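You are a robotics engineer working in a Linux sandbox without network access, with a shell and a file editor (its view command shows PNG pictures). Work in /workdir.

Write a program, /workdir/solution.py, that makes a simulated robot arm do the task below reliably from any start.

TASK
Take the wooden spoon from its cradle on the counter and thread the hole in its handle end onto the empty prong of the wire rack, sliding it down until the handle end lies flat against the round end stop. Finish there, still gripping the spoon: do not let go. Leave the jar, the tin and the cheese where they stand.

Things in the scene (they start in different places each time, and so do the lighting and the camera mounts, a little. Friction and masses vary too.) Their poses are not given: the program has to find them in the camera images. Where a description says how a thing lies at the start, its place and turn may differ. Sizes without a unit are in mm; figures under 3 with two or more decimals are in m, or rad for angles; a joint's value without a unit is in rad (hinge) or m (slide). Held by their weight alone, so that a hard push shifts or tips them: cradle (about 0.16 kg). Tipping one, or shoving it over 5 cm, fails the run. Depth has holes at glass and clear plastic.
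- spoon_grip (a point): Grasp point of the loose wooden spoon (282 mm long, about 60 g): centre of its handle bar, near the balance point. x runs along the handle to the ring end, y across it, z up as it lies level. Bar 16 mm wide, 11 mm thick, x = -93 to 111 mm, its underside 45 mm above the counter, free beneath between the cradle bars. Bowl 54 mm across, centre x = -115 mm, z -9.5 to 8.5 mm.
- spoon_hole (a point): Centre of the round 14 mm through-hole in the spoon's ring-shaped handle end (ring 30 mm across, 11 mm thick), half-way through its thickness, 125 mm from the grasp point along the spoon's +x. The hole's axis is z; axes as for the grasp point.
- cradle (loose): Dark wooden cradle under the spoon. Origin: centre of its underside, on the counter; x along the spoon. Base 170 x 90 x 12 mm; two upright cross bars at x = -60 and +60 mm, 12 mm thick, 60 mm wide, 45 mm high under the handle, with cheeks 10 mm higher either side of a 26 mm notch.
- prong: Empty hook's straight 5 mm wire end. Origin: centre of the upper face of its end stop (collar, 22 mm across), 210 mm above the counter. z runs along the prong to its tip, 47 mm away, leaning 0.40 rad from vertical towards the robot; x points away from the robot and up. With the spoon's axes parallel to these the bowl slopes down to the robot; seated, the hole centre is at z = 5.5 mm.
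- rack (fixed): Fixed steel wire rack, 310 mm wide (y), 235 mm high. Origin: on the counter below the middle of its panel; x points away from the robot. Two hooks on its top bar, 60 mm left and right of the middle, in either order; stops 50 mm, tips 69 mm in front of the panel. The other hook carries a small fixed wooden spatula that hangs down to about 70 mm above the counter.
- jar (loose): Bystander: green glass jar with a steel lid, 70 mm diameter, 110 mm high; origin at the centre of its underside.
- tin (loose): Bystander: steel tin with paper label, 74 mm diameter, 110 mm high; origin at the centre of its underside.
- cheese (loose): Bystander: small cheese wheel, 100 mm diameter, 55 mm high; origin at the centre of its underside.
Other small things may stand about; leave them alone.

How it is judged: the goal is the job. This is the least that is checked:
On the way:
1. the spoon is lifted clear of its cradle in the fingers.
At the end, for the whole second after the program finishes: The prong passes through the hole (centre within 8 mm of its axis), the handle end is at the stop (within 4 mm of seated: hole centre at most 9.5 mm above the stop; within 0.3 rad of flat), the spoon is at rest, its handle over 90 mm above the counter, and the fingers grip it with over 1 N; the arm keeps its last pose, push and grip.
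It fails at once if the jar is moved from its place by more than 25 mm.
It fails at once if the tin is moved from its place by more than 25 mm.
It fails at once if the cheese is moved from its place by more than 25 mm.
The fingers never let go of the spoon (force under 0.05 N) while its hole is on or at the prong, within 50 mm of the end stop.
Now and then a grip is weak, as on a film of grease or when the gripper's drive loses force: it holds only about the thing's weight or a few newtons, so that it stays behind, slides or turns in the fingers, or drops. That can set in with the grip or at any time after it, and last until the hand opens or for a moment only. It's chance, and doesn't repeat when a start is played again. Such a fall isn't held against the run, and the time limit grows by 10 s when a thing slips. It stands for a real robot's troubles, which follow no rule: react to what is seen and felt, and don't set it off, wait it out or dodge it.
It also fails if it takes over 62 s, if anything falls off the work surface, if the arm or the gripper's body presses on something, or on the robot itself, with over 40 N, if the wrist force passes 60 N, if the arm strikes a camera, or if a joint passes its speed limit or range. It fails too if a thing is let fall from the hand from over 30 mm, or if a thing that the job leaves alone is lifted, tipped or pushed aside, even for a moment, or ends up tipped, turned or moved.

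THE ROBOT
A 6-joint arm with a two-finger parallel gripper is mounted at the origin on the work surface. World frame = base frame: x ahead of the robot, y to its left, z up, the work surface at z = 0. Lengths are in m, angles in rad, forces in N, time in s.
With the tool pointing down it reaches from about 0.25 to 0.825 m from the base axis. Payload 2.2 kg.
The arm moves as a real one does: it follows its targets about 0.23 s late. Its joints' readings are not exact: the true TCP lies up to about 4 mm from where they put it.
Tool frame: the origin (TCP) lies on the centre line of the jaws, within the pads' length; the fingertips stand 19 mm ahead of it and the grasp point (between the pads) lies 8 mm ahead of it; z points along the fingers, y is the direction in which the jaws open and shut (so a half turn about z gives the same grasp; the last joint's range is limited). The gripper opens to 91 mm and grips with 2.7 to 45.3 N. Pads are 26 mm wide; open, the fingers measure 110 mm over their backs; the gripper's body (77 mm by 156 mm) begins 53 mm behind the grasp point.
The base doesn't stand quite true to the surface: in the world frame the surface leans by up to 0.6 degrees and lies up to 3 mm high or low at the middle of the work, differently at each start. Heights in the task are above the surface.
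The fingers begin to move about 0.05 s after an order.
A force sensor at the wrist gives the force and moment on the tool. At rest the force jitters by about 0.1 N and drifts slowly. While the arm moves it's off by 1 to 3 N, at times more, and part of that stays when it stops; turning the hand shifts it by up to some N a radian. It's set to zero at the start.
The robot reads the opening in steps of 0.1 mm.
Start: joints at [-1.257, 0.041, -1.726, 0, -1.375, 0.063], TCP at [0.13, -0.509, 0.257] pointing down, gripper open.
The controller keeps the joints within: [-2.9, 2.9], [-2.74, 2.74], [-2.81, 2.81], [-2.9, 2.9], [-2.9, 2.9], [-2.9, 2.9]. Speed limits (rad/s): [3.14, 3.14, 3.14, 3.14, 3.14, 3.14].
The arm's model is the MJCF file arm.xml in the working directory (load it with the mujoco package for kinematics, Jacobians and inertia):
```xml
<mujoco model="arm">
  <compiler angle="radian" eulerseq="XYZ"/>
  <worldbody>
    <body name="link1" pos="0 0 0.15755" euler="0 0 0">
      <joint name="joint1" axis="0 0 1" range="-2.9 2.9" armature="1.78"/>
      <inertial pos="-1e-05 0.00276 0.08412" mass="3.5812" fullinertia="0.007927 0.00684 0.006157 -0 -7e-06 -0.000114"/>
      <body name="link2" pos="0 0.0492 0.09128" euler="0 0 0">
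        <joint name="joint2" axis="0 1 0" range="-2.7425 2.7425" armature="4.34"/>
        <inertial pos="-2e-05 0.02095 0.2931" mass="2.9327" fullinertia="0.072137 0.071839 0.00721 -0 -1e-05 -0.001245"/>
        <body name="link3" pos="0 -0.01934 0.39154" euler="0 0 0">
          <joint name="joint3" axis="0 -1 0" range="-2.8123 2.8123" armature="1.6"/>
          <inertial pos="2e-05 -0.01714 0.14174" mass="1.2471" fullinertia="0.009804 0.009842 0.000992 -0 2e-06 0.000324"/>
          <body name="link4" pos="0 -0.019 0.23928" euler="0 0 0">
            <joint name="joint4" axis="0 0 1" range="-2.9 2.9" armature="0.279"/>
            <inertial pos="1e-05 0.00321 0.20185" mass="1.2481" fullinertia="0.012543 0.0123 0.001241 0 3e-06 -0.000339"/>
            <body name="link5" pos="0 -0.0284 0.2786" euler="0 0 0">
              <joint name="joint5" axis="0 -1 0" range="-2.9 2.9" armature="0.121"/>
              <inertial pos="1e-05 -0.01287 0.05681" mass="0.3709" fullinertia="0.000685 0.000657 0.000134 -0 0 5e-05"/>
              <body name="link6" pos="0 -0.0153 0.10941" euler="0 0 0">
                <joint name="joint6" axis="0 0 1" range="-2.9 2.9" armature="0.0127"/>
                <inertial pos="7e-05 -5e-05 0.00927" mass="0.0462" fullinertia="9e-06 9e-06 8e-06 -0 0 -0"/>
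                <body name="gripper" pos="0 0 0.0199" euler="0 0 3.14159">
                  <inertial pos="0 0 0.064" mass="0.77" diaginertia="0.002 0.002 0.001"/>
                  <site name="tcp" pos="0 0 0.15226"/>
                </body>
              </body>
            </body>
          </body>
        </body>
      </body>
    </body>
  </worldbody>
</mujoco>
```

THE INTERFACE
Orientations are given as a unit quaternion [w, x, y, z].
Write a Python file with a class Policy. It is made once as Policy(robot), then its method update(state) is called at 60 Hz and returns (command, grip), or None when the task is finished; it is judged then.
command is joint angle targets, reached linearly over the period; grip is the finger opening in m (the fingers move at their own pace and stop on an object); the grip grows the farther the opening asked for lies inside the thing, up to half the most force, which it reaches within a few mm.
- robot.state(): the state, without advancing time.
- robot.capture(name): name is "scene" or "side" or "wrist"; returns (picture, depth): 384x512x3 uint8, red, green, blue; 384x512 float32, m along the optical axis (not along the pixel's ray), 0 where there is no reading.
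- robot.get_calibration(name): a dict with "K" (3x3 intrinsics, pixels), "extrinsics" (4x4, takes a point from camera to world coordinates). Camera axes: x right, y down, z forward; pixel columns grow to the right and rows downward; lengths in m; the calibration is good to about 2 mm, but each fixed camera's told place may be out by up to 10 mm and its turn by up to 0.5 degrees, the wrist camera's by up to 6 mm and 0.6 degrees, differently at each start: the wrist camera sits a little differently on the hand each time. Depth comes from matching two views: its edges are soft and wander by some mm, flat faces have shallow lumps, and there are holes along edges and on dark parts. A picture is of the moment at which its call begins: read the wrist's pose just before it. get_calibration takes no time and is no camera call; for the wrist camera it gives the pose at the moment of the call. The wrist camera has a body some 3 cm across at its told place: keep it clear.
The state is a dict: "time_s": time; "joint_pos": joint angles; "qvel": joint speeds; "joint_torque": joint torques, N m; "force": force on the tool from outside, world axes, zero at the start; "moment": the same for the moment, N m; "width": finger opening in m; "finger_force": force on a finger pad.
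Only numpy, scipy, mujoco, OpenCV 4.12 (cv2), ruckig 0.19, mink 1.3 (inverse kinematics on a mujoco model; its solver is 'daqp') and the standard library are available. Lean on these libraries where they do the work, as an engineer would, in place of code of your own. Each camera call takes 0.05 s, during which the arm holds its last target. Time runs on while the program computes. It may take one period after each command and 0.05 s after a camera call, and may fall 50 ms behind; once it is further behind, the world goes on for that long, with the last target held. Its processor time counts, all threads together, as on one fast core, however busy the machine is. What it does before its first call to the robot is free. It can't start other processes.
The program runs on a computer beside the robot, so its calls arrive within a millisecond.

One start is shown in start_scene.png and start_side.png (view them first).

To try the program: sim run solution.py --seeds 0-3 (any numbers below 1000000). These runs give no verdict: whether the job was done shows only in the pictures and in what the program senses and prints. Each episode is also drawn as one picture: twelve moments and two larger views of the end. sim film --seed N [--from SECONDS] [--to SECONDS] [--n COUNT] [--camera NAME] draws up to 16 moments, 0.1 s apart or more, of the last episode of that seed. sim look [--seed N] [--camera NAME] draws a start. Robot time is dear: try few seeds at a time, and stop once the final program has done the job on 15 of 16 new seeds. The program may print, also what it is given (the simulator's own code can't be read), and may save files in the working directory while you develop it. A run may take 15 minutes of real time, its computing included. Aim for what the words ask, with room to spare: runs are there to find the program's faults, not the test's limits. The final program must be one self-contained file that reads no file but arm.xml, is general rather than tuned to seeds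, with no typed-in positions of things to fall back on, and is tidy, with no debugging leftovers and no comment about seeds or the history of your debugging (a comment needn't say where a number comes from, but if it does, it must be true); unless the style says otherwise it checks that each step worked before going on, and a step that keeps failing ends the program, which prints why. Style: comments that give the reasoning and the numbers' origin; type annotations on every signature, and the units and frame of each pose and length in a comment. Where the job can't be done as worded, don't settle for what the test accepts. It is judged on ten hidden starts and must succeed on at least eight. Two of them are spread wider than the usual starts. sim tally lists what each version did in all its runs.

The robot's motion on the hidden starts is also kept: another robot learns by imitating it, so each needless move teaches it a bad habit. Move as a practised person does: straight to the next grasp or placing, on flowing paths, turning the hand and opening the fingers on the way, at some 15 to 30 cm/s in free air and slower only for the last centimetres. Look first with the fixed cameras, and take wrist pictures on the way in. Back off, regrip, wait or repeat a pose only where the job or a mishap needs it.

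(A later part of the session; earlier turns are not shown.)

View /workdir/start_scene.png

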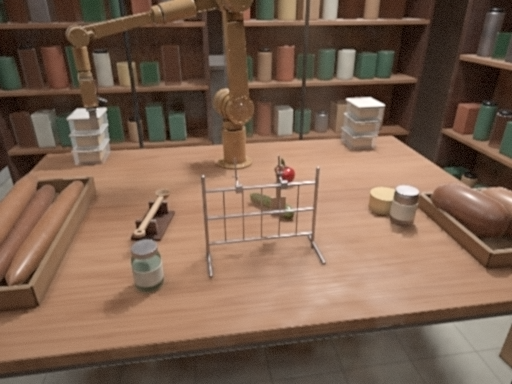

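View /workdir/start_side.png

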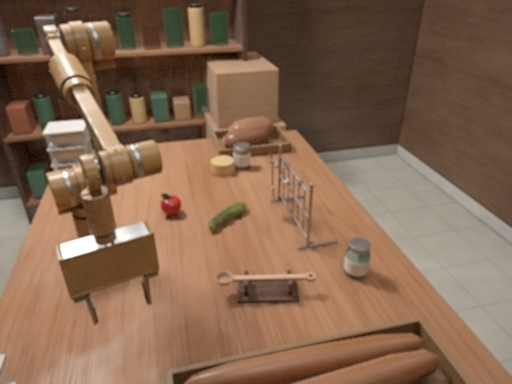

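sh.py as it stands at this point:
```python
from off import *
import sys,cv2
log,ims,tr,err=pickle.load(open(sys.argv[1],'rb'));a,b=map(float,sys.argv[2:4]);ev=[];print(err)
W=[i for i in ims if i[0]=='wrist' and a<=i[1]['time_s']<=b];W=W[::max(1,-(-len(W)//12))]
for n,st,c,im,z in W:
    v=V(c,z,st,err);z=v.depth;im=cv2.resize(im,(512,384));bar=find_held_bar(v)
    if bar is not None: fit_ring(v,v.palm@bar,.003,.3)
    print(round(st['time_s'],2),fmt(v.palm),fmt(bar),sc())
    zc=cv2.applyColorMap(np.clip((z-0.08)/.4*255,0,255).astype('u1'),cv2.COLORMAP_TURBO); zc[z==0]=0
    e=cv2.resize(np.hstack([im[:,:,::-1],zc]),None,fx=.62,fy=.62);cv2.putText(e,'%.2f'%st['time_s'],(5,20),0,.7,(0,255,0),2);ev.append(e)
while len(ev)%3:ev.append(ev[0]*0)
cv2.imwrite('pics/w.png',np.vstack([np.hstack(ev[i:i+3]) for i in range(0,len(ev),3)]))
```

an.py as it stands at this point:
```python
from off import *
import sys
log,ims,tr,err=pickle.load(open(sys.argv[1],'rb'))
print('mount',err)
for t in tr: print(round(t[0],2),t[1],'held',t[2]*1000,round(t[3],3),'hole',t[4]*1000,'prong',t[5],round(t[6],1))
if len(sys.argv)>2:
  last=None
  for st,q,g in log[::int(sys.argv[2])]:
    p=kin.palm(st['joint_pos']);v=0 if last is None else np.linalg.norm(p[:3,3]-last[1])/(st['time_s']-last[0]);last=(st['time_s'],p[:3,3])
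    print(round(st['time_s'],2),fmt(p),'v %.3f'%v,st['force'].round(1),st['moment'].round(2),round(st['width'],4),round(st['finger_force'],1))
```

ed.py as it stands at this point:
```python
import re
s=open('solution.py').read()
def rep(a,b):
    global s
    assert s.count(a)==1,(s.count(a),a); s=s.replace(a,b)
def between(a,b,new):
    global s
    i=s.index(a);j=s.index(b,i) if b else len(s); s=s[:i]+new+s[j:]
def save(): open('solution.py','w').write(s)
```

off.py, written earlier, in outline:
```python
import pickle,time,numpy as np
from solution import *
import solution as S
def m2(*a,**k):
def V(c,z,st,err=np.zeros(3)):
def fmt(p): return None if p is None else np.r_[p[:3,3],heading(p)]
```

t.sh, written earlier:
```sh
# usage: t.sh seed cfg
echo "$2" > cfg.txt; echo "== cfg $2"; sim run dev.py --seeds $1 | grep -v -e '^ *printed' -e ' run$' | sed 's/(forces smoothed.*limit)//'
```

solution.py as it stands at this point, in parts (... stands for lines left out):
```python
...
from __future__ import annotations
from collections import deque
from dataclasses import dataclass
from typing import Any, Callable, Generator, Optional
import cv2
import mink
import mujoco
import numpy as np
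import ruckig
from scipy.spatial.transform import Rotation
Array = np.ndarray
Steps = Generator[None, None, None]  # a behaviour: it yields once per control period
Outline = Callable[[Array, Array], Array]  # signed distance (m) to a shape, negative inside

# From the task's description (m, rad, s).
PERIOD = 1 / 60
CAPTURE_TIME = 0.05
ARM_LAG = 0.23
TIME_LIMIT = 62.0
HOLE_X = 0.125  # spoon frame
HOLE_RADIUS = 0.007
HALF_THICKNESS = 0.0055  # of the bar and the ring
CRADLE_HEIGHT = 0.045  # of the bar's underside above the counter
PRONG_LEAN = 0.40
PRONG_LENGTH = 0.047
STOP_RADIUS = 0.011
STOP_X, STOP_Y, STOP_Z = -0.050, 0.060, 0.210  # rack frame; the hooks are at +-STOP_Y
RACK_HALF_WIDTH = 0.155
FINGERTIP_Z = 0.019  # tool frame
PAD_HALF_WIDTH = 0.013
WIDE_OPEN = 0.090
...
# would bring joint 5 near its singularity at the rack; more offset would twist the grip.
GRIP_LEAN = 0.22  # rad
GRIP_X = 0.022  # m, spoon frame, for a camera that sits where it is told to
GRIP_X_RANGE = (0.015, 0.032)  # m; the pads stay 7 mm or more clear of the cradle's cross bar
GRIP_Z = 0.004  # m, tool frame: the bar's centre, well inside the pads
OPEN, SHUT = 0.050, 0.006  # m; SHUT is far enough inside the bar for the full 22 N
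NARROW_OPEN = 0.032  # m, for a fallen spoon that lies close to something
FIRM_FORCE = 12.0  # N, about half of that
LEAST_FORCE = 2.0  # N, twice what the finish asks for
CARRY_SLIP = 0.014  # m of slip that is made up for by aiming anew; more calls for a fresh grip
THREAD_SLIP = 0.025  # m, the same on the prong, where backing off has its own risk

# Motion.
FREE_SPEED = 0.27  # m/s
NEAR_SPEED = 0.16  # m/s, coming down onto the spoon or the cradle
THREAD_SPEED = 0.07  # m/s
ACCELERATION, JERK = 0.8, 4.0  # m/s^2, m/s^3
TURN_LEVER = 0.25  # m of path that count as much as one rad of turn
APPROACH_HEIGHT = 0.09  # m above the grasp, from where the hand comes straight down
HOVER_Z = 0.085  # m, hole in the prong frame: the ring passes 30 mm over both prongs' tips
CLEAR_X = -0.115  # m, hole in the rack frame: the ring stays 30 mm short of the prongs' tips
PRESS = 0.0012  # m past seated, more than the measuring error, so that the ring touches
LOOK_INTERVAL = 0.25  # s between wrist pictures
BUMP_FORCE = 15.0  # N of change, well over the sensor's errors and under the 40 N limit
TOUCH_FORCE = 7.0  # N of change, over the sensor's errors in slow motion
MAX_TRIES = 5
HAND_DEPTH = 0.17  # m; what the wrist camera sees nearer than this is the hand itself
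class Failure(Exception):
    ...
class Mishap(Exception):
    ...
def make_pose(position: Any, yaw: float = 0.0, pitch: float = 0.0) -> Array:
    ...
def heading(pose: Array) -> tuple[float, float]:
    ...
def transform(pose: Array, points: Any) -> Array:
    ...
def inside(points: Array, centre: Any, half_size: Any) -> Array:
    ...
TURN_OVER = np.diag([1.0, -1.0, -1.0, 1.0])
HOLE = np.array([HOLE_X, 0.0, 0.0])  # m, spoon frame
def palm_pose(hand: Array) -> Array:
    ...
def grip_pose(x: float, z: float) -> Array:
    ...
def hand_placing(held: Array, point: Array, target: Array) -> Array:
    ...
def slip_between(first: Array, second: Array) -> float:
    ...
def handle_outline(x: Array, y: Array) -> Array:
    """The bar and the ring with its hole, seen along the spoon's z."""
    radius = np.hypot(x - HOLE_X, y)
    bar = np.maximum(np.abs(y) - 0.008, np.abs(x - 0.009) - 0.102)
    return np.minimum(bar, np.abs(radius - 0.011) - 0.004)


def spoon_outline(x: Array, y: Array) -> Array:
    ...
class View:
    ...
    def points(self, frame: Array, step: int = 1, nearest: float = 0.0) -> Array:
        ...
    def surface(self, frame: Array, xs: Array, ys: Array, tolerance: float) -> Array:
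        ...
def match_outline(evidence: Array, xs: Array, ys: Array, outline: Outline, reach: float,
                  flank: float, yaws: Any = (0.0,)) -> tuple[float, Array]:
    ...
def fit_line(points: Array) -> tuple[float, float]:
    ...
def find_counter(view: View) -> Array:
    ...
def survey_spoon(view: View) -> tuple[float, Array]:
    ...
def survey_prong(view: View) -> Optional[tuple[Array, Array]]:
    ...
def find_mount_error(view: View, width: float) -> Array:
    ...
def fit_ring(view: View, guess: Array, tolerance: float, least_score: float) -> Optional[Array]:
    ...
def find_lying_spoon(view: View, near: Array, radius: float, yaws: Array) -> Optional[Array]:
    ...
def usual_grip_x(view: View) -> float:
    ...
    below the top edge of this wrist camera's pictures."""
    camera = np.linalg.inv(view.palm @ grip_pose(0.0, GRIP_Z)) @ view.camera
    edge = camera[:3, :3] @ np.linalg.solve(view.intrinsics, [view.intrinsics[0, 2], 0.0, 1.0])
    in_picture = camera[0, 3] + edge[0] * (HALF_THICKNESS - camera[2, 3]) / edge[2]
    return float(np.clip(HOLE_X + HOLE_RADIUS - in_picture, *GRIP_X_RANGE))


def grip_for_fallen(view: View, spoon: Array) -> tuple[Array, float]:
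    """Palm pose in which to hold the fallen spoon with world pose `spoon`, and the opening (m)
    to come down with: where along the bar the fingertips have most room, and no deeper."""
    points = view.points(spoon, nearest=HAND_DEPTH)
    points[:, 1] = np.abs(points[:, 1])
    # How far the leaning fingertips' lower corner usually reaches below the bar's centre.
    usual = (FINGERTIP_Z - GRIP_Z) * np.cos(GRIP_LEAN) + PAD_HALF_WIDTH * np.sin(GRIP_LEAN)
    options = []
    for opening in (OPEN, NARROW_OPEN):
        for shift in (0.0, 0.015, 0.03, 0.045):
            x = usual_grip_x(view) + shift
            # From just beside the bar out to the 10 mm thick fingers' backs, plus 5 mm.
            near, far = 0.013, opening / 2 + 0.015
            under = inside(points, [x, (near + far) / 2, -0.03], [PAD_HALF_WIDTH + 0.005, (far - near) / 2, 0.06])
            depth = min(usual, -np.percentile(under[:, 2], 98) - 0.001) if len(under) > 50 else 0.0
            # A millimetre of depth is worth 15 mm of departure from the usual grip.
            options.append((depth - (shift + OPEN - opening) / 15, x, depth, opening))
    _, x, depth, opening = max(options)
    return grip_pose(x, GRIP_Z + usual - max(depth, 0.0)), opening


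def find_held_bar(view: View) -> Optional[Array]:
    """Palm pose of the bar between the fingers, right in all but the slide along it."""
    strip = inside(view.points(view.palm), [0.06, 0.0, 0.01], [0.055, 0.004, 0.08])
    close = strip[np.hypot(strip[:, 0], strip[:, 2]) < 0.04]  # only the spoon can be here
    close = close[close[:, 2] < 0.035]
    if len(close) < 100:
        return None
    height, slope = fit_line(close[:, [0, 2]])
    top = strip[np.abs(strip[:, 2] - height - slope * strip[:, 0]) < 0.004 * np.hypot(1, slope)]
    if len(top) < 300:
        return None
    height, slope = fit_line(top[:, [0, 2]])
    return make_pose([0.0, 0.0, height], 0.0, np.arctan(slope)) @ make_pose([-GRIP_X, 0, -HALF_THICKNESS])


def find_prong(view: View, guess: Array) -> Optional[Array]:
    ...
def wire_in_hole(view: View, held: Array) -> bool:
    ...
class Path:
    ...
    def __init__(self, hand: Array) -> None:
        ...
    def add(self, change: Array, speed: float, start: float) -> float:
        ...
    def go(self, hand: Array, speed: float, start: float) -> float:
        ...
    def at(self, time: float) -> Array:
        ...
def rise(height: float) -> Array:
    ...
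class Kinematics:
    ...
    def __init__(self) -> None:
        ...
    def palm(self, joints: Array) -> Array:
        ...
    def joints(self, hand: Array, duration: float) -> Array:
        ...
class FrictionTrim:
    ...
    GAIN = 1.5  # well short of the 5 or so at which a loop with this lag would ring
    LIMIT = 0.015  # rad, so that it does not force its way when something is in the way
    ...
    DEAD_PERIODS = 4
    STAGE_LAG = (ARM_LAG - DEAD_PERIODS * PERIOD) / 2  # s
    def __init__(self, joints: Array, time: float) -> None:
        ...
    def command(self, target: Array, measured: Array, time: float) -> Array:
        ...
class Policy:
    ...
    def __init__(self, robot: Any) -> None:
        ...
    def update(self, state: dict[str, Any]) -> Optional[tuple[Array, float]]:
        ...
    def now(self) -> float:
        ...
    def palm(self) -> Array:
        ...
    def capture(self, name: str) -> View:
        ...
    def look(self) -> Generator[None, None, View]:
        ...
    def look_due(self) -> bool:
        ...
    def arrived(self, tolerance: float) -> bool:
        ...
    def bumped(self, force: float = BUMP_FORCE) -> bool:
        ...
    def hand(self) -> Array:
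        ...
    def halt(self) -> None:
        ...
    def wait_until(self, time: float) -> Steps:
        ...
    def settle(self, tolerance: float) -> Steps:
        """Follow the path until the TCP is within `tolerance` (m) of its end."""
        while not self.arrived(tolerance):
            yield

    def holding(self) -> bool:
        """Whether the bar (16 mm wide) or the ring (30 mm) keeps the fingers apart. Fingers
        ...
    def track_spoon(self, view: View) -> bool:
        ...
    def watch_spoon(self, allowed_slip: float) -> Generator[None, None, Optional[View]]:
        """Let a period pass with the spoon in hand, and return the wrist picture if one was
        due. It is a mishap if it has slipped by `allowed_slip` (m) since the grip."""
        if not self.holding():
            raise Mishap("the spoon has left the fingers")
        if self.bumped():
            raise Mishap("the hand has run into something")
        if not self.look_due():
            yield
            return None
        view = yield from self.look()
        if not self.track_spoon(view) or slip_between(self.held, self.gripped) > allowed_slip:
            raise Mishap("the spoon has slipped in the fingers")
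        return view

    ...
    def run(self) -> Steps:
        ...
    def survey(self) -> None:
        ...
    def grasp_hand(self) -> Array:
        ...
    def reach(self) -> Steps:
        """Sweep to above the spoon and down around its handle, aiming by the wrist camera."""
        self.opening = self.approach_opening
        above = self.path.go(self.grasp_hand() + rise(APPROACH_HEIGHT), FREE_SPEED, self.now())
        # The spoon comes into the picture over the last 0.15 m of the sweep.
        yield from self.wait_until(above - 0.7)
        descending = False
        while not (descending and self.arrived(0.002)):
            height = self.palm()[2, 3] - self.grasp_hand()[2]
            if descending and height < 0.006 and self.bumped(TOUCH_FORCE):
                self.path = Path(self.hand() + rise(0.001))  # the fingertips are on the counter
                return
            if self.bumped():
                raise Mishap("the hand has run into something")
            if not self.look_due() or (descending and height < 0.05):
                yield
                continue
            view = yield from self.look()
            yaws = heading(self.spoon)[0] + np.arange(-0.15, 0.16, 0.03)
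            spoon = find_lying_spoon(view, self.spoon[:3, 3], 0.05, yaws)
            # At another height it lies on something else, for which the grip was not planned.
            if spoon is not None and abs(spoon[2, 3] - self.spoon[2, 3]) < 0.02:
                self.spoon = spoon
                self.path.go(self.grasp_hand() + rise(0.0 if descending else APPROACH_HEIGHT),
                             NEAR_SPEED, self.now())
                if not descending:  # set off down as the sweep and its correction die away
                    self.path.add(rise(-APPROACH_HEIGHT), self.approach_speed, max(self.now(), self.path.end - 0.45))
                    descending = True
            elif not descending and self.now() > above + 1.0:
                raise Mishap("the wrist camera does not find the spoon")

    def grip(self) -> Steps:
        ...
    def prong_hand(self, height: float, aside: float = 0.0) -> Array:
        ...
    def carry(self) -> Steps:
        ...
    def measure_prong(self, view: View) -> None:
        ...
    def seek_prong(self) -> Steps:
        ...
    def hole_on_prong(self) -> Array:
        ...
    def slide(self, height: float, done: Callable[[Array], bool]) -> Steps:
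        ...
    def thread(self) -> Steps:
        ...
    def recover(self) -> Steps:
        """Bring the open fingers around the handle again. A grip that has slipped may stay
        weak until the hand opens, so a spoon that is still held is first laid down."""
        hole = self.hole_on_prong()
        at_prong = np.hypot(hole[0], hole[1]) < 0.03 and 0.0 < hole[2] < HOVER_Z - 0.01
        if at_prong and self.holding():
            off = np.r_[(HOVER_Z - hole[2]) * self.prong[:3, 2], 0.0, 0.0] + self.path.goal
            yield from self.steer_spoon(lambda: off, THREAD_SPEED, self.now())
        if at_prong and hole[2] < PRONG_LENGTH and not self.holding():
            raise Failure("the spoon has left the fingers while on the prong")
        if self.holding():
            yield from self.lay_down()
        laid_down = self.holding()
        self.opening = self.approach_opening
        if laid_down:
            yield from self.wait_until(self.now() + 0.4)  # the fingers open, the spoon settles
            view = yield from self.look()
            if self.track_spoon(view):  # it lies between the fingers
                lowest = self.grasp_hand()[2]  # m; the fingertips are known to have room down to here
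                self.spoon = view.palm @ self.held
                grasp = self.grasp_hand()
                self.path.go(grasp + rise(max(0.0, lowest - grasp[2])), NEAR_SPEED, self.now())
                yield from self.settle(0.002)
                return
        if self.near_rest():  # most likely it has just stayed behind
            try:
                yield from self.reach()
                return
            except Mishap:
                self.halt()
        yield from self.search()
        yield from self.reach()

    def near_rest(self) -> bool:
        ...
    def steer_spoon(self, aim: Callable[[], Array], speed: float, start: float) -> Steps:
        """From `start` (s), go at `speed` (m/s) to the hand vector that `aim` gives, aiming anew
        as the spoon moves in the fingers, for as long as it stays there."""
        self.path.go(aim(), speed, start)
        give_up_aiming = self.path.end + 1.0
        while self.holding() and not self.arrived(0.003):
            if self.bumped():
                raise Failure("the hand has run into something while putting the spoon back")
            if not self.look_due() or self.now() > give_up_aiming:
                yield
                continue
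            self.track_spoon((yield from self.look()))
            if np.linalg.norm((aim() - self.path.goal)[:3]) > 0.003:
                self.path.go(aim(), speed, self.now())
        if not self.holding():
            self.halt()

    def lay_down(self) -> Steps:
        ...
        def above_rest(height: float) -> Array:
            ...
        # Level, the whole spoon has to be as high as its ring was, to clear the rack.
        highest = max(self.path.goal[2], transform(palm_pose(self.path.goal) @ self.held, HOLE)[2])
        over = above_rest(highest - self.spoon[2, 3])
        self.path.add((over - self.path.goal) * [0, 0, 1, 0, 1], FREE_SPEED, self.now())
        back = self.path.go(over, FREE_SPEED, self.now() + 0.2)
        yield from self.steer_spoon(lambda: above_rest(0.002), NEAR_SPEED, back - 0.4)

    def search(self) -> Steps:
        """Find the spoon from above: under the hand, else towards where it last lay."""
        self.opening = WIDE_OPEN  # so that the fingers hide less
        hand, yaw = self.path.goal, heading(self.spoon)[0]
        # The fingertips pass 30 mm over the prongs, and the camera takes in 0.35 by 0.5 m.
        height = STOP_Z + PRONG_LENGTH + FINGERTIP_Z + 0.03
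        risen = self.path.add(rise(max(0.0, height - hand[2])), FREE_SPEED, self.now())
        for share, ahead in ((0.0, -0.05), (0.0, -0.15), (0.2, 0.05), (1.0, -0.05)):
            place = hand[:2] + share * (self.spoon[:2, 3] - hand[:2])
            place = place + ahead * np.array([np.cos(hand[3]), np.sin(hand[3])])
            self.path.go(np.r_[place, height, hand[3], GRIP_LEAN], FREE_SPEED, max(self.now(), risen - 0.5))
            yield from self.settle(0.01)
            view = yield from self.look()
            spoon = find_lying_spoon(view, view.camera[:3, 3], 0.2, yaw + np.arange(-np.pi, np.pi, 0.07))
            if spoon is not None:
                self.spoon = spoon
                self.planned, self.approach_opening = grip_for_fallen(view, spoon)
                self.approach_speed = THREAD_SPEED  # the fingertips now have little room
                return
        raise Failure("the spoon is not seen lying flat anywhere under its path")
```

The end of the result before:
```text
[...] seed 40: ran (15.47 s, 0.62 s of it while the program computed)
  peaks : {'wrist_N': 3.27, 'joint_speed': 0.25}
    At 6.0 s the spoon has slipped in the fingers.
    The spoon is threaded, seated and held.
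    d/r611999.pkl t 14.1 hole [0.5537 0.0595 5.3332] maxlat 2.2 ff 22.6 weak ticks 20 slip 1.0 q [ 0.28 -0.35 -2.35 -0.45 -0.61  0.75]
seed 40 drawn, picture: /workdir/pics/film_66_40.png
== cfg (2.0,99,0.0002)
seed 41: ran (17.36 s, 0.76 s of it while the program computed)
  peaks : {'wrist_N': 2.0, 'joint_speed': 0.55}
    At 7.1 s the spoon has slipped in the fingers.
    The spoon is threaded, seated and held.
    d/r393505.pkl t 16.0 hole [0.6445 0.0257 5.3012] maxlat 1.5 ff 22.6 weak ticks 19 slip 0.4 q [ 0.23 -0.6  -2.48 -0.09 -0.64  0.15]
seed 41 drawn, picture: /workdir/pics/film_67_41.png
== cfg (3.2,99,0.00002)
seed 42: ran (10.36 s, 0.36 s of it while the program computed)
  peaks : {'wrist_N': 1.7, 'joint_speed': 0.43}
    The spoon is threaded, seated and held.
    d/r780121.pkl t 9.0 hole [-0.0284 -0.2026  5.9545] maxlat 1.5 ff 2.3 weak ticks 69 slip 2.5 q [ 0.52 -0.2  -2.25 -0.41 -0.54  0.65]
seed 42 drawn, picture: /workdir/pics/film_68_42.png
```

```bash
cd /workdir; python sh.py d/r535856.pkl 5.4 16; python an.py d/r535856.pkl 8 | awk '$1>8.4 && $1<11 || $1>13.8'
```

View /workdir/pics/w.png

```text
[ 0.0037 -0.0053  0.0013]
6.51 [ 0.4133 -0.2392  0.3057 -0.1542  0.2677] None []
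7.44 [ 0.4436 -0.2598  0.2113 -0.1851  0.2164] None []
7.98 [ 0.4718 -0.2782  0.1085 -0.2202  0.2103] None []
10.42 [ 0.4747 -0.2782  0.0349 -0.2154  0.2098] None []
13.0 [ 0.4309 -0.2662  0.2743 -0.2069  0.2197] None []
13.53 [ 0.4636 -0.2621  0.1523 -0.1698  0.211 ] None []
14.08 [ 0.4737 -0.2588  0.0859 -0.1582  0.2085] None []
mount [ 0.0037 -0.0053  0.0013]
15.3 True held [ 94.2515   0.5    -48.0609] -0.227 hole [-150.5502 -485.9288 -156.8078] prong [0.5554 0.2172 0.21  ] 10.1
8.52 [ 0.4741 -0.2781  0.067  -0.2211  0.209 ] v 0.073 [-3.8  0.1  0.9] [0.05 0.14 0.02] 0.05 0.0
8.65 [ 0.4729 -0.2778  0.055  -0.2184  0.2048] v 0.090 [-2.7  0.2 -0.6] [0.05 0.17 0.02] 0.05 0.0
8.78 [ 0.474  -0.2782  0.0471 -0.2176  0.2075] v 0.060 [-2.   0.2 -0.4] [0.05 0.16 0.02] 0.05 0.0
8.92 [ 0.4743 -0.2781  0.0387 -0.2179  0.2084] v 0.063 [-2.7  0.6  0.2] [0.05 0.14 0.  ] 0.05 0.0
9.05 [ 0.474  -0.2781  0.0335 -0.2173  0.2073] v 0.039 [-9.2  4.7 26.6] [-0.14  0.75 -0.13] 0.0499 13.5
9.18 [ 0.4751 -0.279   0.0337 -0.2162  0.2121] v 0.011 [-3.8 -4.1 15.9] [-1.33  0.03 -0.14] 0.0398 8.2
9.32 [ 0.4753 -0.2785  0.0337 -0.2163  0.2119] v 0.004 [-1.   7.1 22. ] [ 0.84 -0.65  0.24] 0.0254 22.9
9.45 [ 0.4754 -0.2778  0.0346 -0.2163  0.2114] v 0.009 [ 2.1  5.5 21.5] [ 0.97 -1.32  0.17] 0.0106 10.9
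9.58 [ 0.4751 -0.2776  0.0349 -0.2168  0.2103] v 0.003 [ 1.1  4.2 20.4] [ 0.79 -1.17  0.12] 0.0064 10.4
9.72 [ 0.4751 -0.2776  0.0349 -0.2169  0.2103] v 0.000 [ 1.1  4.8 20.4] [ 0.89 -1.18  0.15] 0.0061 10.5
9.85 [ 0.4751 -0.2776  0.0349 -0.2169  0.2103] v 0.000 [ 1.3  4.9 20.4] [ 0.91 -1.18  0.15] 0.0061 10.6
9.98 [ 0.4751 -0.2776  0.0349 -0.2169  0.2103] v 0.000 [ 1.2  5.  20.6] [ 0.92 -1.18  0.15] 0.0061 10.6
10.12 [ 0.4751 -0.2776  0.0349 -0.2169  0.2103] v 0.000 [ 1.2  4.9 20.4] [ 0.92 -1.19  0.16] 0.0061 10.6
10.25 [ 0.4751 -0.2776  0.0349 -0.2169  0.2103] v 0.000 [ 1.1  4.9 20.5] [ 0.91 -1.18  0.17] 0.0061 10.6
10.38 [ 0.4748 -0.2782  0.0349 -0.2154  0.2098] v 0.005 [-3.7 -4.5 19.7] [-0.8  -0.26 -0.12] 0.0146 10.1
10.57 [ 0.4725 -0.2765  0.0358 -0.2155  0.2021] v 0.016 [-2.4  0.5 -0.9] [0.03 0.15 0.01] 0.0345 0.1
10.7 [ 0.4714 -0.2756  0.0419 -0.2181  0.2003] v 0.047 [-2.2  0.1  0.4] [0.04 0.13 0.02] 0.0494 0.0
10.83 [ 0.4723 -0.2763  0.0422 -0.2177  0.2041] v 0.009 [-1.8  0.2  0. ] [0.04 0.12 0.  ] 0.0642 0.0
10.97 [ 0.4723 -0.2772  0.0427 -0.2159  0.204 ] v 0.008 [-1.9  0.2 -1.4] [0.01 0.12 0.02] 0.0789 0.0
14.0 [ 0.4732 -0.2587  0.0912 -0.1583  0.2077] v 0.089 [-2.9  0.8 -0.4] [0.04 0.16 0.02] 0.05 0.0
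14.18 [ 0.4736 -0.2587  0.0768 -0.159   0.2072] v 0.079 [-3.2  0.1 -0.4] [0.03 0.15 0.01] 0.05 0.0
14.32 [ 0.4731 -0.2585  0.0665 -0.1601  0.2054] v 0.077 [-2.6 -0.1  0.3] [0.04 0.17 0.01] 0.05 0.0
14.45 [ 0.4742 -0.2587  0.0588 -0.1604  0.2085] v 0.058 [-2.9  0.7 -0.3] [0.03 0.15 0.03] 0.05 0.0
14.58 [ 0.4739 -0.2583  0.0487 -0.1607  0.2076] v 0.076 [-2.3 -0.7  0.3] [0.04 0.16 0.01] 0.05 0.0
14.72 [ 0.4733 -0.258   0.0388 -0.1611  0.206 ] v 0.074 [-2.4  0.7 -0.6] [0.03 0.15 0.02] 0.05 0.0
14.85 [ 0.474  -0.2584  0.0338 -0.1611  0.2076] v 0.038 [-5.7  2.  15.3] [-0.09  0.46 -0.06] 0.05 8.1
14.98 [ 0.4753 -0.2593  0.0338 -0.1597  0.2125] v 0.012 [-3.8 -3.3 11.6] [-1.    0.04 -0.09] 0.0431 6.0
15.12 [ 0.4753 -0.2593  0.0339 -0.1597  0.2127] v 0.000 [-3.6 -3.9 12.7] [-0.99 -0.03 -0.09] 0.029 6.7
```

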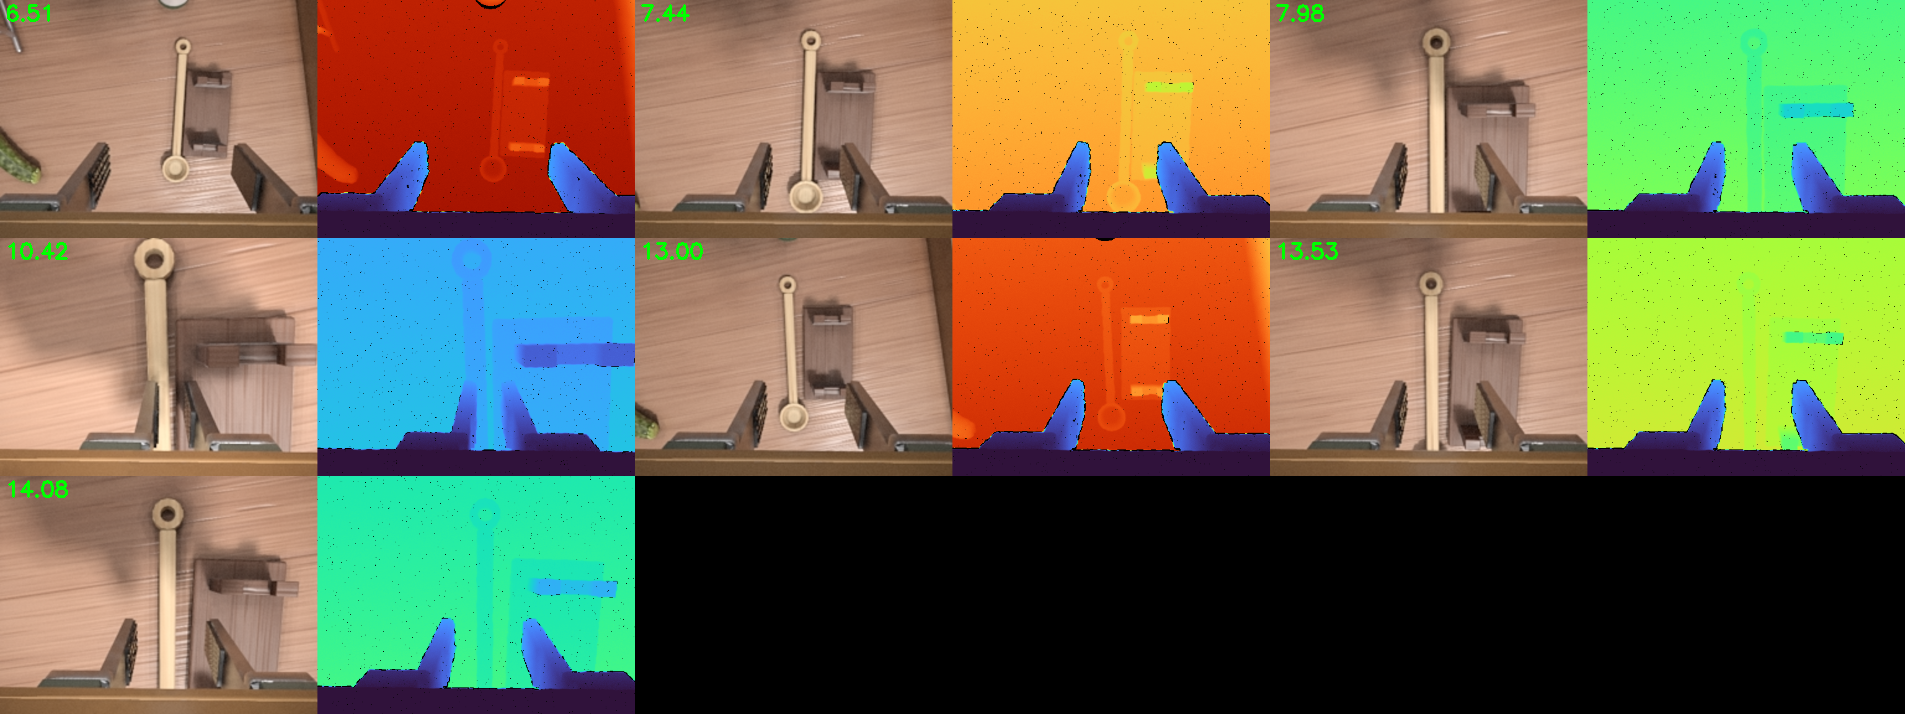

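```bash
cd /workdir; python - <<'E'
from ed import *
between("def grip_for_fallen","def find_held_bar",'''def fingertip_room(points: Array, x: float, near: float, far: float) -> float:
    """How far (m) below the bar's centre a fingertip can go at the spoon's `x`, between its
    y = `near` and `far` (m), given the points around (N, 3; m, spoon frame)."""
    under = inside(points, [x, (near + far) / 2, -0.03], [PAD_HALF_WIDTH + 0.005, abs(far - near) / 2, 0.06])
    return -np.percentile(under[:, 2], 98) - 0.001 if len(under) > 25 else 0.0


def grip_with_room(points: Array, x: float, half_width: float, opening: float) -> tuple[float, Array]:
    """For a fallen spoon that is 2 * `half_width` (m) wide at its `x` (m), amid points (N, 3; m,
    spoon frame): how deep (m) fingers `opening` (m) apart can go, and that grip's palm pose."""
    # The leaning fingertips' lower corner usually reaches this far below the bar's centre.
    usual = (FINGERTIP_Z - GRIP_Z) * np.cos(GRIP_LEAN) + PAD_HALF_WIDTH * np.sin(GRIP_LEAN)
    # From beyond the spoon's soft edge out to the 10 mm thick fingers' backs, plus 5 mm.
    depth = min(usual, *(fingertip_room(points, x, side * (half_width + 0.005), side * (opening / 2 + 0.015))
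                         for side in (-1, 1)))
    return depth, grip_pose(x, GRIP_Z + usual - depth)


''')
rep('''                self.planned, self.approach_opening = grip_for_fallen(view, spoon)
                self.approach_speed = THREAD_SPEED  # the fingertips now have little room
                return
''','''                return view
''')
rep('''    def search(self) -> Steps:
        """Find the spoon from above: under the hand, else towards where it last lay."""''','''    def search(self) -> Generator[None, None, View]:
        """Find the spoon from above, under the hand or else towards where it last lay, and
        return the picture that shows it."""''')
rep('''        yield from self.search()
        yield from self.reach()
''','''        view = yield from self.search()
        points = view.points(self.spoon, nearest=HAND_DEPTH)
        if not self.plan_regrip(points, usual_grip_x(view)):
            yield from self.pull_clear(points)
            raise Mishap("the spoon had to be pulled clear of what it lay against")
        yield from self.reach()

    def plan_regrip(self, points: Array, usual_x: float) -> bool:
        """Choose a grip on the fallen spoon's bar, from `usual_x` (m) towards the ring, that
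        has room among the points (N, 3; m, spoon frame); returns whether there is one."""
        options = []
        for opening in (OPEN, NARROW_OPEN):
            for shift in (0.0, 0.015, 0.03, 0.045):
                depth, grip = grip_with_room(points, usual_x + shift, BAR_HALF_WIDTH, opening)
                if depth >= LEAST_DEPTH:
                    # A millimetre of depth is worth 15 mm of departure from the usual grip.
                    options.append((depth - (shift + OPEN - opening) / 15, grip, opening))
        if not options:
            return False
        _, self.planned, self.approach_opening = max(options, key=lambda option: option[0])
        self.approach_speed = THREAD_SPEED  # the fingertips now have little room
        return True

    def pull_clear(self, points: Array) -> Steps:
        """The bar lies too close to something for a finger to get in between: take the ring
        and draw the spoon to the freer side. The points (N, 3; m) are in the spoon frame."""
        depth, grip = grip_with_room(points, HOLE_X, RING_RADIUS, OPEN)
        if depth < LEAST_DEPTH:
            raise Failure("the spoon lies where the fingers have no room")
        side = max((-1, 1), key=lambda s: fingertip_room(points, GRIP_X, s * 0.013, s * 0.06))
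        self.opening = OPEN
        above = self.path.go(hand_placing(grip, HOLE, self.spoon @ make_pose(HOLE)) + rise(0.04),
                             FREE_SPEED, self.now())
        self.path.add(rise(-0.04), THREAD_SPEED, above - 0.2)
        yield from self.settle(0.002)
        self.opening = SHUT
        self.path.add(np.r_[side * 0.035 * self.spoon[:3, 1] + [0, 0, 0.002], 0, 0], THREAD_SPEED, self.now() + 0.4)
        yield from self.settle(0.003)
        self.opening = OPEN
        yield from self.wait_until(self.now() + 0.3)  # the fingers open
''')
rep('''        while not self.arrived(tolerance):
            yield
''','''        while not self.arrived(tolerance):
            if self.bumped():
                raise Mishap("the hand has run into something")
            yield
''')
rep('''            if self.bumped():
                raise Failure("the hand has run into something while putting the spoon back")
''','''            if self.bumped() and self.near_rest():  # it is down on its rest, or all but
                break
            if self.bumped():
                raise Failure("the hand has run into something while putting the spoon back")
''')
rep('''        if not self.holding():
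            self.halt()
''','''        if not self.holding() or self.bumped():
            self.halt()
''')
rep("self.hand() + rise(0.001))","self.hand() + rise(0.002))")
rep("HOLE_RADIUS = 0.007\n","HOLE_RADIUS, RING_RADIUS, BAR_HALF_WIDTH = 0.007, 0.015, 0.008\n")
rep("np.abs(y) - 0.008, np.abs(x - 0.009) - 0.102)\n    return np.minimum(bar, np.abs(radius - 0.011) - 0.004)","np.abs(y) - BAR_HALF_WIDTH, np.abs(x - 0.009) - 0.102)\n    return np.minimum(bar, np.maximum(radius - RING_RADIUS, HOLE_RADIUS - radius))")
rep("FIRM_FORCE = 12.0","LEAST_DEPTH = 0.001  # m of fingertip below the bar's centre, for the pads to cover half of it\nFIRM_FORCE = 12.0")
save()
E
cat > gr.py <<'E'
from off import *
import sys
for f in sys.argv[1:]:
  log,ims,tr,err=pickle.load(open(f,'rb'))
  for n,st,c,im,z in ims[3:]:
    if st['width']<.085:continue
    v=V(c,z,st,err);sp=find_lying_spoon(v,v.camera[:3,3],.2,np.arange(-np.pi,np.pi,.07));print(f,fmt(sp),sc())
    if sp is None: continue
    P=v.points(sp,nearest=HAND_DEPTH)
    print(np.array([[grip_with_room(P,x,.008,o)[0]*1000 for x in (.022,.037,.052,.067)] for o in (.05,.032)]).ravel().round(1),grip_with_room(P,.125,.015,.05)[0]*1000)
E
python gr.py d/r535856.pkl d/r445867.pkl d/r611999.pkl d/r393505.pkl d/r573116.pkl d/r491091.pkl d/r536791.pkl d/r590053.pkl
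```

```text
d/r535856.pkl [ 0.4503 -0.2753  0.0074 -0.2109 -0.011 ] [0.87, 0.83]
[ -7.1 -24.3 -25.2 -25.3  -7.  -23.9 -24.9 -24.6] 3.000227999789712
d/r535856.pkl [ 0.4502 -0.2572  0.0077 -0.1529 -0.0113] [0.84, 0.77]
[ -6.9  -7.5 -15.9 -16.   -6.7  -6.9  -7.3  -7.3] 3.1696656614693794
d/r445867.pkl [ 0.4751 -0.187   0.0509 -0.3165 -0.0029] [0.62, 0.73]
[17.5 -6.1 -6.6 -6.6 17.5 -6.2 -6.8 -6.8] 17.47544684001038
d/r611999.pkl [ 0.3643 -0.0141  0.0129 -0.3315 -0.0325] [0.65, 0.83]
[4.5 4.3 4.1 3.8 4.6 4.3 4.1 3.8] 2.4097644565630185
d/r393505.pkl [ 0.4053  0.0518  0.009  -0.0872 -0.0227] [0.88, 0.78]
[4.  3.5 3.4 3.3 4.  3.4 3.4 3.4] 2.4437873276924607
d/r573116.pkl [ 0.4355 -0.1768  0.0079 -0.0439 -0.0222] [0.95, 0.83]
[4.6 4.2 4.1 4.  4.7 4.3 4.1 4.1] 3.1213361253034737
d/r491091.pkl [ 0.4253 -0.1309  0.0112  0.1243 -0.0161] [0.87, 0.79]
[4.7 4.5 4.3 4.  4.7 4.4 4.3 3.9] 3.2506867072415693
d/r536791.pkl None [0.63, 0.72]
d/r536791.pkl [ 0.5504 -0.1654  0.0524  0.4452  0.0091] [0.65, 0.74]
[17.5 -5.8 -6.7 -6.7 17.5 -6.2 -6.7 -6.7] 17.47544684001038
d/r590053.pkl None [0.55, 0.26]
d/r590053.pkl None [0.32]
d/r590053.pkl None [0.39, 0.37]
d/r590053.pkl None [0.42, 0.2]
```

```bash
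cd /workdir; python - <<'E'
from ed import *
rep("for shift in (0.0, 0.015, 0.03, 0.045):","for shift in np.arange(-0.008, 0.057, 0.008):")
rep("(shift + OPEN - opening) / 15","(abs(shift) + OPEN - opening) / 15")
rep("from `usual_x` (m) towards the ring, that\n        has room","at or near its x = `usual_x` (m), that\n        has room")
rep('''        if depth < LEAST_DEPTH:
            raise Failure("the spoon lies''','''        if depth < LEAST_DEPTH or self.spoon[2, 3] > CRADLE_HEIGHT - 0.01:  # it would drag the cradle
            raise Failure("the spoon lies''')
save()
E
sh t.sh 31 "(1.1,0.3,0.004)"; sh t.sh 43 "(1.0,0.3,0.004)"; sh t.sh 44 "(1.15,0.3,0.004)"
```

```text
== cfg (1.1,0.3,0.004)
seed 31: ran (21.8 s, 1.2 s of it while the program computed)
  peaks : {'wrist_N': 10.65, 'joint_speed': 0.26}
    At 5.3 s the spoon has slipped in the fingers.
    At 10.6 s the spoon had to be pulled clear of what it lay against.
    The spoon is threaded, seated and held.
    d/r535856.pkl t 20.4 hole [-0.5585  0.5623  6.0432] maxlat 2.7 ff 22.6 weak ticks 3 slip 1.8 q [ 0.62 -0.37 -2.36 -0.45 -0.62  0.74]
seed 31 drawn, picture: /workdir/pics/film_69_31.png
== cfg (1.0,0.3,0.004)
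seed 43: ran (26.12 s, 0.62 s of it while the program computed)
  peaks : {'wrist_N': 7.37, 'joint_speed': 0.57}
    At 5.5 s the spoon has slipped in the fingers.
    At 13.9 s the prong is not seen through the hole.
    The spoon is threaded, seated and held.
    d/r546687.pkl t 24.8 hole [ 0.7894 -0.0492  5.9856] maxlat 2.6 ff 22.5 weak ticks 6 slip 1.6 q [ 0.09 -0.31 -2.29  0.07 -0.54 -0.11]
seed 43 drawn, picture: /workdir/pics/film_70_43.png
== cfg (1.15,0.3,0.004)
seed 44: ran (15.58 s, 0.65 s of it while the program computed)
  peaks : {'wrist_N': 7.24, 'joint_speed': 0.6}
    At 5.6 s the spoon has slipped in the fingers.
    The spoon is threaded, seated and held.
    d/r690141.pkl t 14.2 hole [0.5893 0.2068 5.665 ] maxlat 1.1 ff 22.7 weak ticks 3 slip 0.9 q [ 0.43 -0.27 -2.3  -0.49 -0.6   0.81]
seed 44 drawn, picture: /workdir/pics/film_71_44.png
```

```bash
cd /workdir; python an.py d/r546687.pkl 12| awk '$1>9 && $1<15.5'; python sh.py d/r546687.pkl 10 14.3
```

View /workdir/pics/w.png

```text
9.53 True held [104.5825  -0.5    -30.1575] -0.223 hole [-149.5197 -271.3444 -149.3872] prong [0.6223 0.0448 0.21  ] 22.6
9.79 True held [104.5919  -0.5    -30.1405] -0.223 hole [-149.5072 -271.3396 -149.3763] prong [0.6223 0.0448 0.21  ] 22.6
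10.06 True held [104.6635  -0.5    -29.8849] -0.221 hole [-143.5748 -269.0651 -128.1515] prong [0.6223 0.0448 0.21  ] 22.6
10.32 True held [104.1525  -0.5    -29.8341] -0.222 hole [-115.5391 -269.9466  -70.4086] prong [0.6223 0.0448 0.21  ] 22.6
10.59 True held [104.1775  -0.5    -29.7834] -0.221 hole [ -79.6822 -270.2541    8.341 ] prong [0.6223 0.0448 0.21  ] 22.6
10.86 True held [104.163   -0.5    -29.7975] -0.221 hole [ -49.385  -257.1471   66.9994] prong [0.6223 0.0448 0.21  ] 22.6
11.12 True held [104.1611  -0.5    -29.8306] -0.221 hole [ -34.5518 -211.9003   87.8677] prong [0.6223 0.0448 0.21  ] 22.6
11.39 True held [104.1653  -0.5    -29.7956] -0.221 hole [ -18.7965 -152.9818   93.9352] prong [0.6223 0.0448 0.21  ] 22.6
11.66 True held [104.1584  -0.5    -29.8094] -0.221 hole [-10.9322 -95.5791  89.393 ] prong [0.6223 0.0448 0.21  ] 22.6
11.93 True held [104.1648  -0.5    -29.8257] -0.221 hole [ -2.6568 -32.3553  81.2092] prong [0.6195 0.037  0.2131] 22.6
12.19 True held [104.1663  -0.5    -29.8057] -0.221 hole [ 1.0312 -5.2382 84.9405] prong [0.6192 0.0371 0.2123] 22.6
12.46 True held [104.1683  -0.5    -29.7908] -0.221 hole [-0.1301 -0.8849 72.1395] prong [0.6192 0.0371 0.2123] 22.6
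12.72 True held [104.153   -0.5    -29.7971] -0.222 hole [ 0.8234 -0.4938 60.8059] prong [0.6192 0.0371 0.2123] 22.6
12.99 True held [104.1769  -0.5    -29.7973] -0.221 hole [-0.8496  0.1437 44.123 ] prong [0.6192 0.0371 0.2123] 22.6
13.26 True held [103.6688  -0.5    -29.7249] -0.221 hole [ 0.2961 -0.0636 28.3654] prong [0.6192 0.0371 0.2123] 22.6
13.53 True held [104.1404  -0.5    -29.8416] -0.222 hole [-0.4502  0.0068  9.677 ] prong [0.6192 0.0371 0.2123] 22.6
13.79 True held [104.2209  -0.5    -29.5501] -0.219 hole [ 0.4924 -0.032   5.8299] prong [0.6192 0.0371 0.2123] 22.5
13.93 True held [104.4708  -0.5    -28.6432] -0.21 hole [ 0.4864 -0.0803  5.9815] prong [0.6192 0.0371 0.2123] 22.6
14.19 True held [104.5605  -0.5    -28.3142] -0.207 hole [ 0.4754 -0.0792  6.1928] prong [0.6192 0.0371 0.2123] 22.6
14.46 True held [104.6475  -0.5    -29.9175] -0.221 hole [-0.9959  1.0133 16.7457] prong [0.6192 0.0371 0.2123] 22.6
14.72 True held [104.1501  -0.5    -29.8291] -0.222 hole [-1.8864  1.1029 32.9386] prong [0.6192 0.0371 0.2123] 22.6
14.99 True held [104.1513  -1.     -29.8226] -0.222 hole [ 0.1275 -0.6299 54.3216] prong [0.6192 0.0371 0.2123] 22.6
15.26 True held [104.1509  -0.5    -29.8135] -0.222 hole [ 0.9646 -0.0668 73.1645] prong [0.6192 0.0371 0.2123] 22.6
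9.16 [ 0.5028 -0.3042  0.0466  0.7231  0.0103] v 0.041 [-2.1 -1.   0.4] [ 0.04 -0.08 -0.02] 0.032 0.0
9.36 [ 0.5023 -0.3039  0.0435  0.7231  0.0099] v 0.016 [-2.6 -1.2  0.2] [ 0.04 -0.08 -0.02] 0.0268 0.0
9.61 [ 0.5025 -0.304   0.0433  0.7231  0.0101] v 0.001 [-2.4 -1.   0.7] [ 0.02 -0.13 -0.02] 0.0163 22.6
9.86 [ 0.5023 -0.304   0.0433  0.7231  0.0099] v 0.001 [-1.1 -1.4 -0.6] [-0.02 -0.24  0.03] 0.0163 22.6
10.11 [ 0.5019 -0.3036  0.0774  0.7237  0.0101] v 0.136 [-1.6  0.   0.2] [ 0.07 -0.08 -0.01] 0.0163 22.6
10.36 [ 0.5017 -0.3029  0.1322  0.7231  0.0686] v 0.219 [-4.5 -1.5  1. ] [ 0.04 -0.02 -0.01] 0.0163 22.6
10.61 [ 0.5028 -0.3042  0.1999  0.7203  0.2052] v 0.271 [-2.2 -0.8  1.2] [-0.06  0.02 -0.02] 0.0163 22.6
10.81 [ 0.5043 -0.2947  0.2372  0.7027  0.3333] v 0.193 [-1.3 -1.3  0.1] [-0.17  0.07 -0.05] 0.0163 22.6
11.06 [ 0.4993 -0.2482  0.2494  0.6262  0.4895] v 0.194 [ 0.1 -0.4 -0.7] [-0.2   0.27 -0.04] 0.0163 22.6
11.31 [ 0.4992 -0.1839  0.2543  0.5139  0.5923] v 0.258 [-3.3 -2.8 -1.1] [-0.18  0.32 -0.01] 0.0163 22.6
11.56 [ 0.4958 -0.1162  0.2529  0.3893  0.6116] v 0.271 [-1.2 -1.  -0.8] [-0.13  0.37 -0.01] 0.0163 22.6
11.81 [ 0.4923 -0.0494  0.2522  0.2699  0.61  ] v 0.267 [-2.8 -1.7 -0.9] [-0.09  0.37  0.01] 0.0163 22.6
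12.06 [0.4881 0.0003 0.2534 0.1819 0.6133] v 0.199 [-1.2  1.  -1.6] [-0.01  0.39  0.04] 0.0163 22.6
12.31 [0.4884 0.0149 0.2526 0.1518 0.6254] v 0.059 [-0.6 -0.1 -0.2] [-0.04  0.37 -0.01] 0.0163 22.6
12.56 [0.4925 0.0176 0.2349 0.153  0.6166] v 0.073 [-1.1 -0.2 -0.8] [-0.04  0.41  0.01] 0.0163 22.6
12.81 [0.4973 0.0182 0.2296 0.1555 0.6249] v 0.029 [-1.1  0.  -0.9] [-0.04  0.38  0.01] 0.0163 22.6
13.06 [0.5022 0.0196 0.2124 0.1524 0.6185] v 0.072 [-0.9  0.6 -1.1] [-0.06  0.41  0.01] 0.0163 22.6
13.31 [0.5094 0.0205 0.1985 0.154  0.6222] v 0.063 [-1.3  1.  -0.3] [-0.04  0.41 -0.  ] 0.0163 22.6
13.56 [0.5147 0.0214 0.1838 0.1534 0.6199] v 0.063 [-1.1 -0.3 -1.2] [-0.05  0.41  0.  ] 0.0163 22.6
13.81 [0.5167 0.0217 0.181  0.1535 0.6222] v 0.014 [-1.4 -0.2 -0.1] [-0.05  0.3  -0.04] 0.0163 22.5
14.06 [0.5169 0.0217 0.1803 0.1536 0.6218] v 0.003 [-1.3 -0.3  1.1] [-0.06  0.1  -0.09] 0.0163 22.6
14.31 [0.5143 0.0217 0.1815 0.1539 0.6171] v 0.012 [-1.4 -0.7 -1.8] [-0.05  0.42 -0.01] 0.0163 22.6
14.56 [0.5078 0.0214 0.1969 0.1529 0.6204] v 0.067 [-1.3  0.4 -0.2] [-0.05  0.37 -0.01] 0.0163 22.6
14.81 [0.503  0.0199 0.2142 0.1539 0.6213] v 0.072 [ 0.1  0.7 -1. ] [-0.06  0.37  0.  ] 0.0163 22.6
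15.06 [0.495  0.0184 0.2287 0.1538 0.6189] v 0.066 [-2.2 -0.3 -0.9] [-0.06  0.42  0.  ] 0.0163 22.6
15.31 [0.4902 0.0175 0.2469 0.1536 0.6238] v 0.075 [-0.5  0.2 -0. ] [-0.05  0.37 -0.01] 0.0163 22.6
[ 0.005  -0.001   0.0024]
10.01 [ 0.4985 -0.3018  0.0552  0.7232  0.0062] [-0.0227  0.     -0.0013  0.     -0.2205] [0.39]
10.54 [ 0.5021 -0.3043  0.1823  0.7205  0.1642] [-0.0227  0.     -0.0013  0.     -0.2207] [0.38]
11.07 [ 0.4992 -0.2445  0.2497  0.6186  0.4992] [-0.0227  0.     -0.0013  0.     -0.221 ] [0.38]
11.61 [ 0.4951 -0.1032  0.2528  0.3659  0.6107] [-0.0227  0.     -0.0012  0.     -0.2216] [0.36]
12.14 [0.4874 0.0083 0.2547 0.165  0.6176] [-0.0227  0.     -0.0013  0.     -0.2208] [0.37]
12.68 [0.4948 0.0179 0.2324 0.1531 0.6202] [-0.0227  0.     -0.0012  0.     -0.2216] [0.38]
13.21 [0.5068 0.02   0.2053 0.1541 0.6226] [-0.0227  0.     -0.0013  0.     -0.2212] [0.36]
13.74 [0.5165 0.0216 0.1815 0.1536 0.6221] [-0.0227  0.     -0.0013  0.     -0.2192] [0.38]
14.14 [0.5169 0.0217 0.1803 0.1536 0.6218] [-0.0227  0.     -0.0015  0.     -0.2072] [0.37]
```

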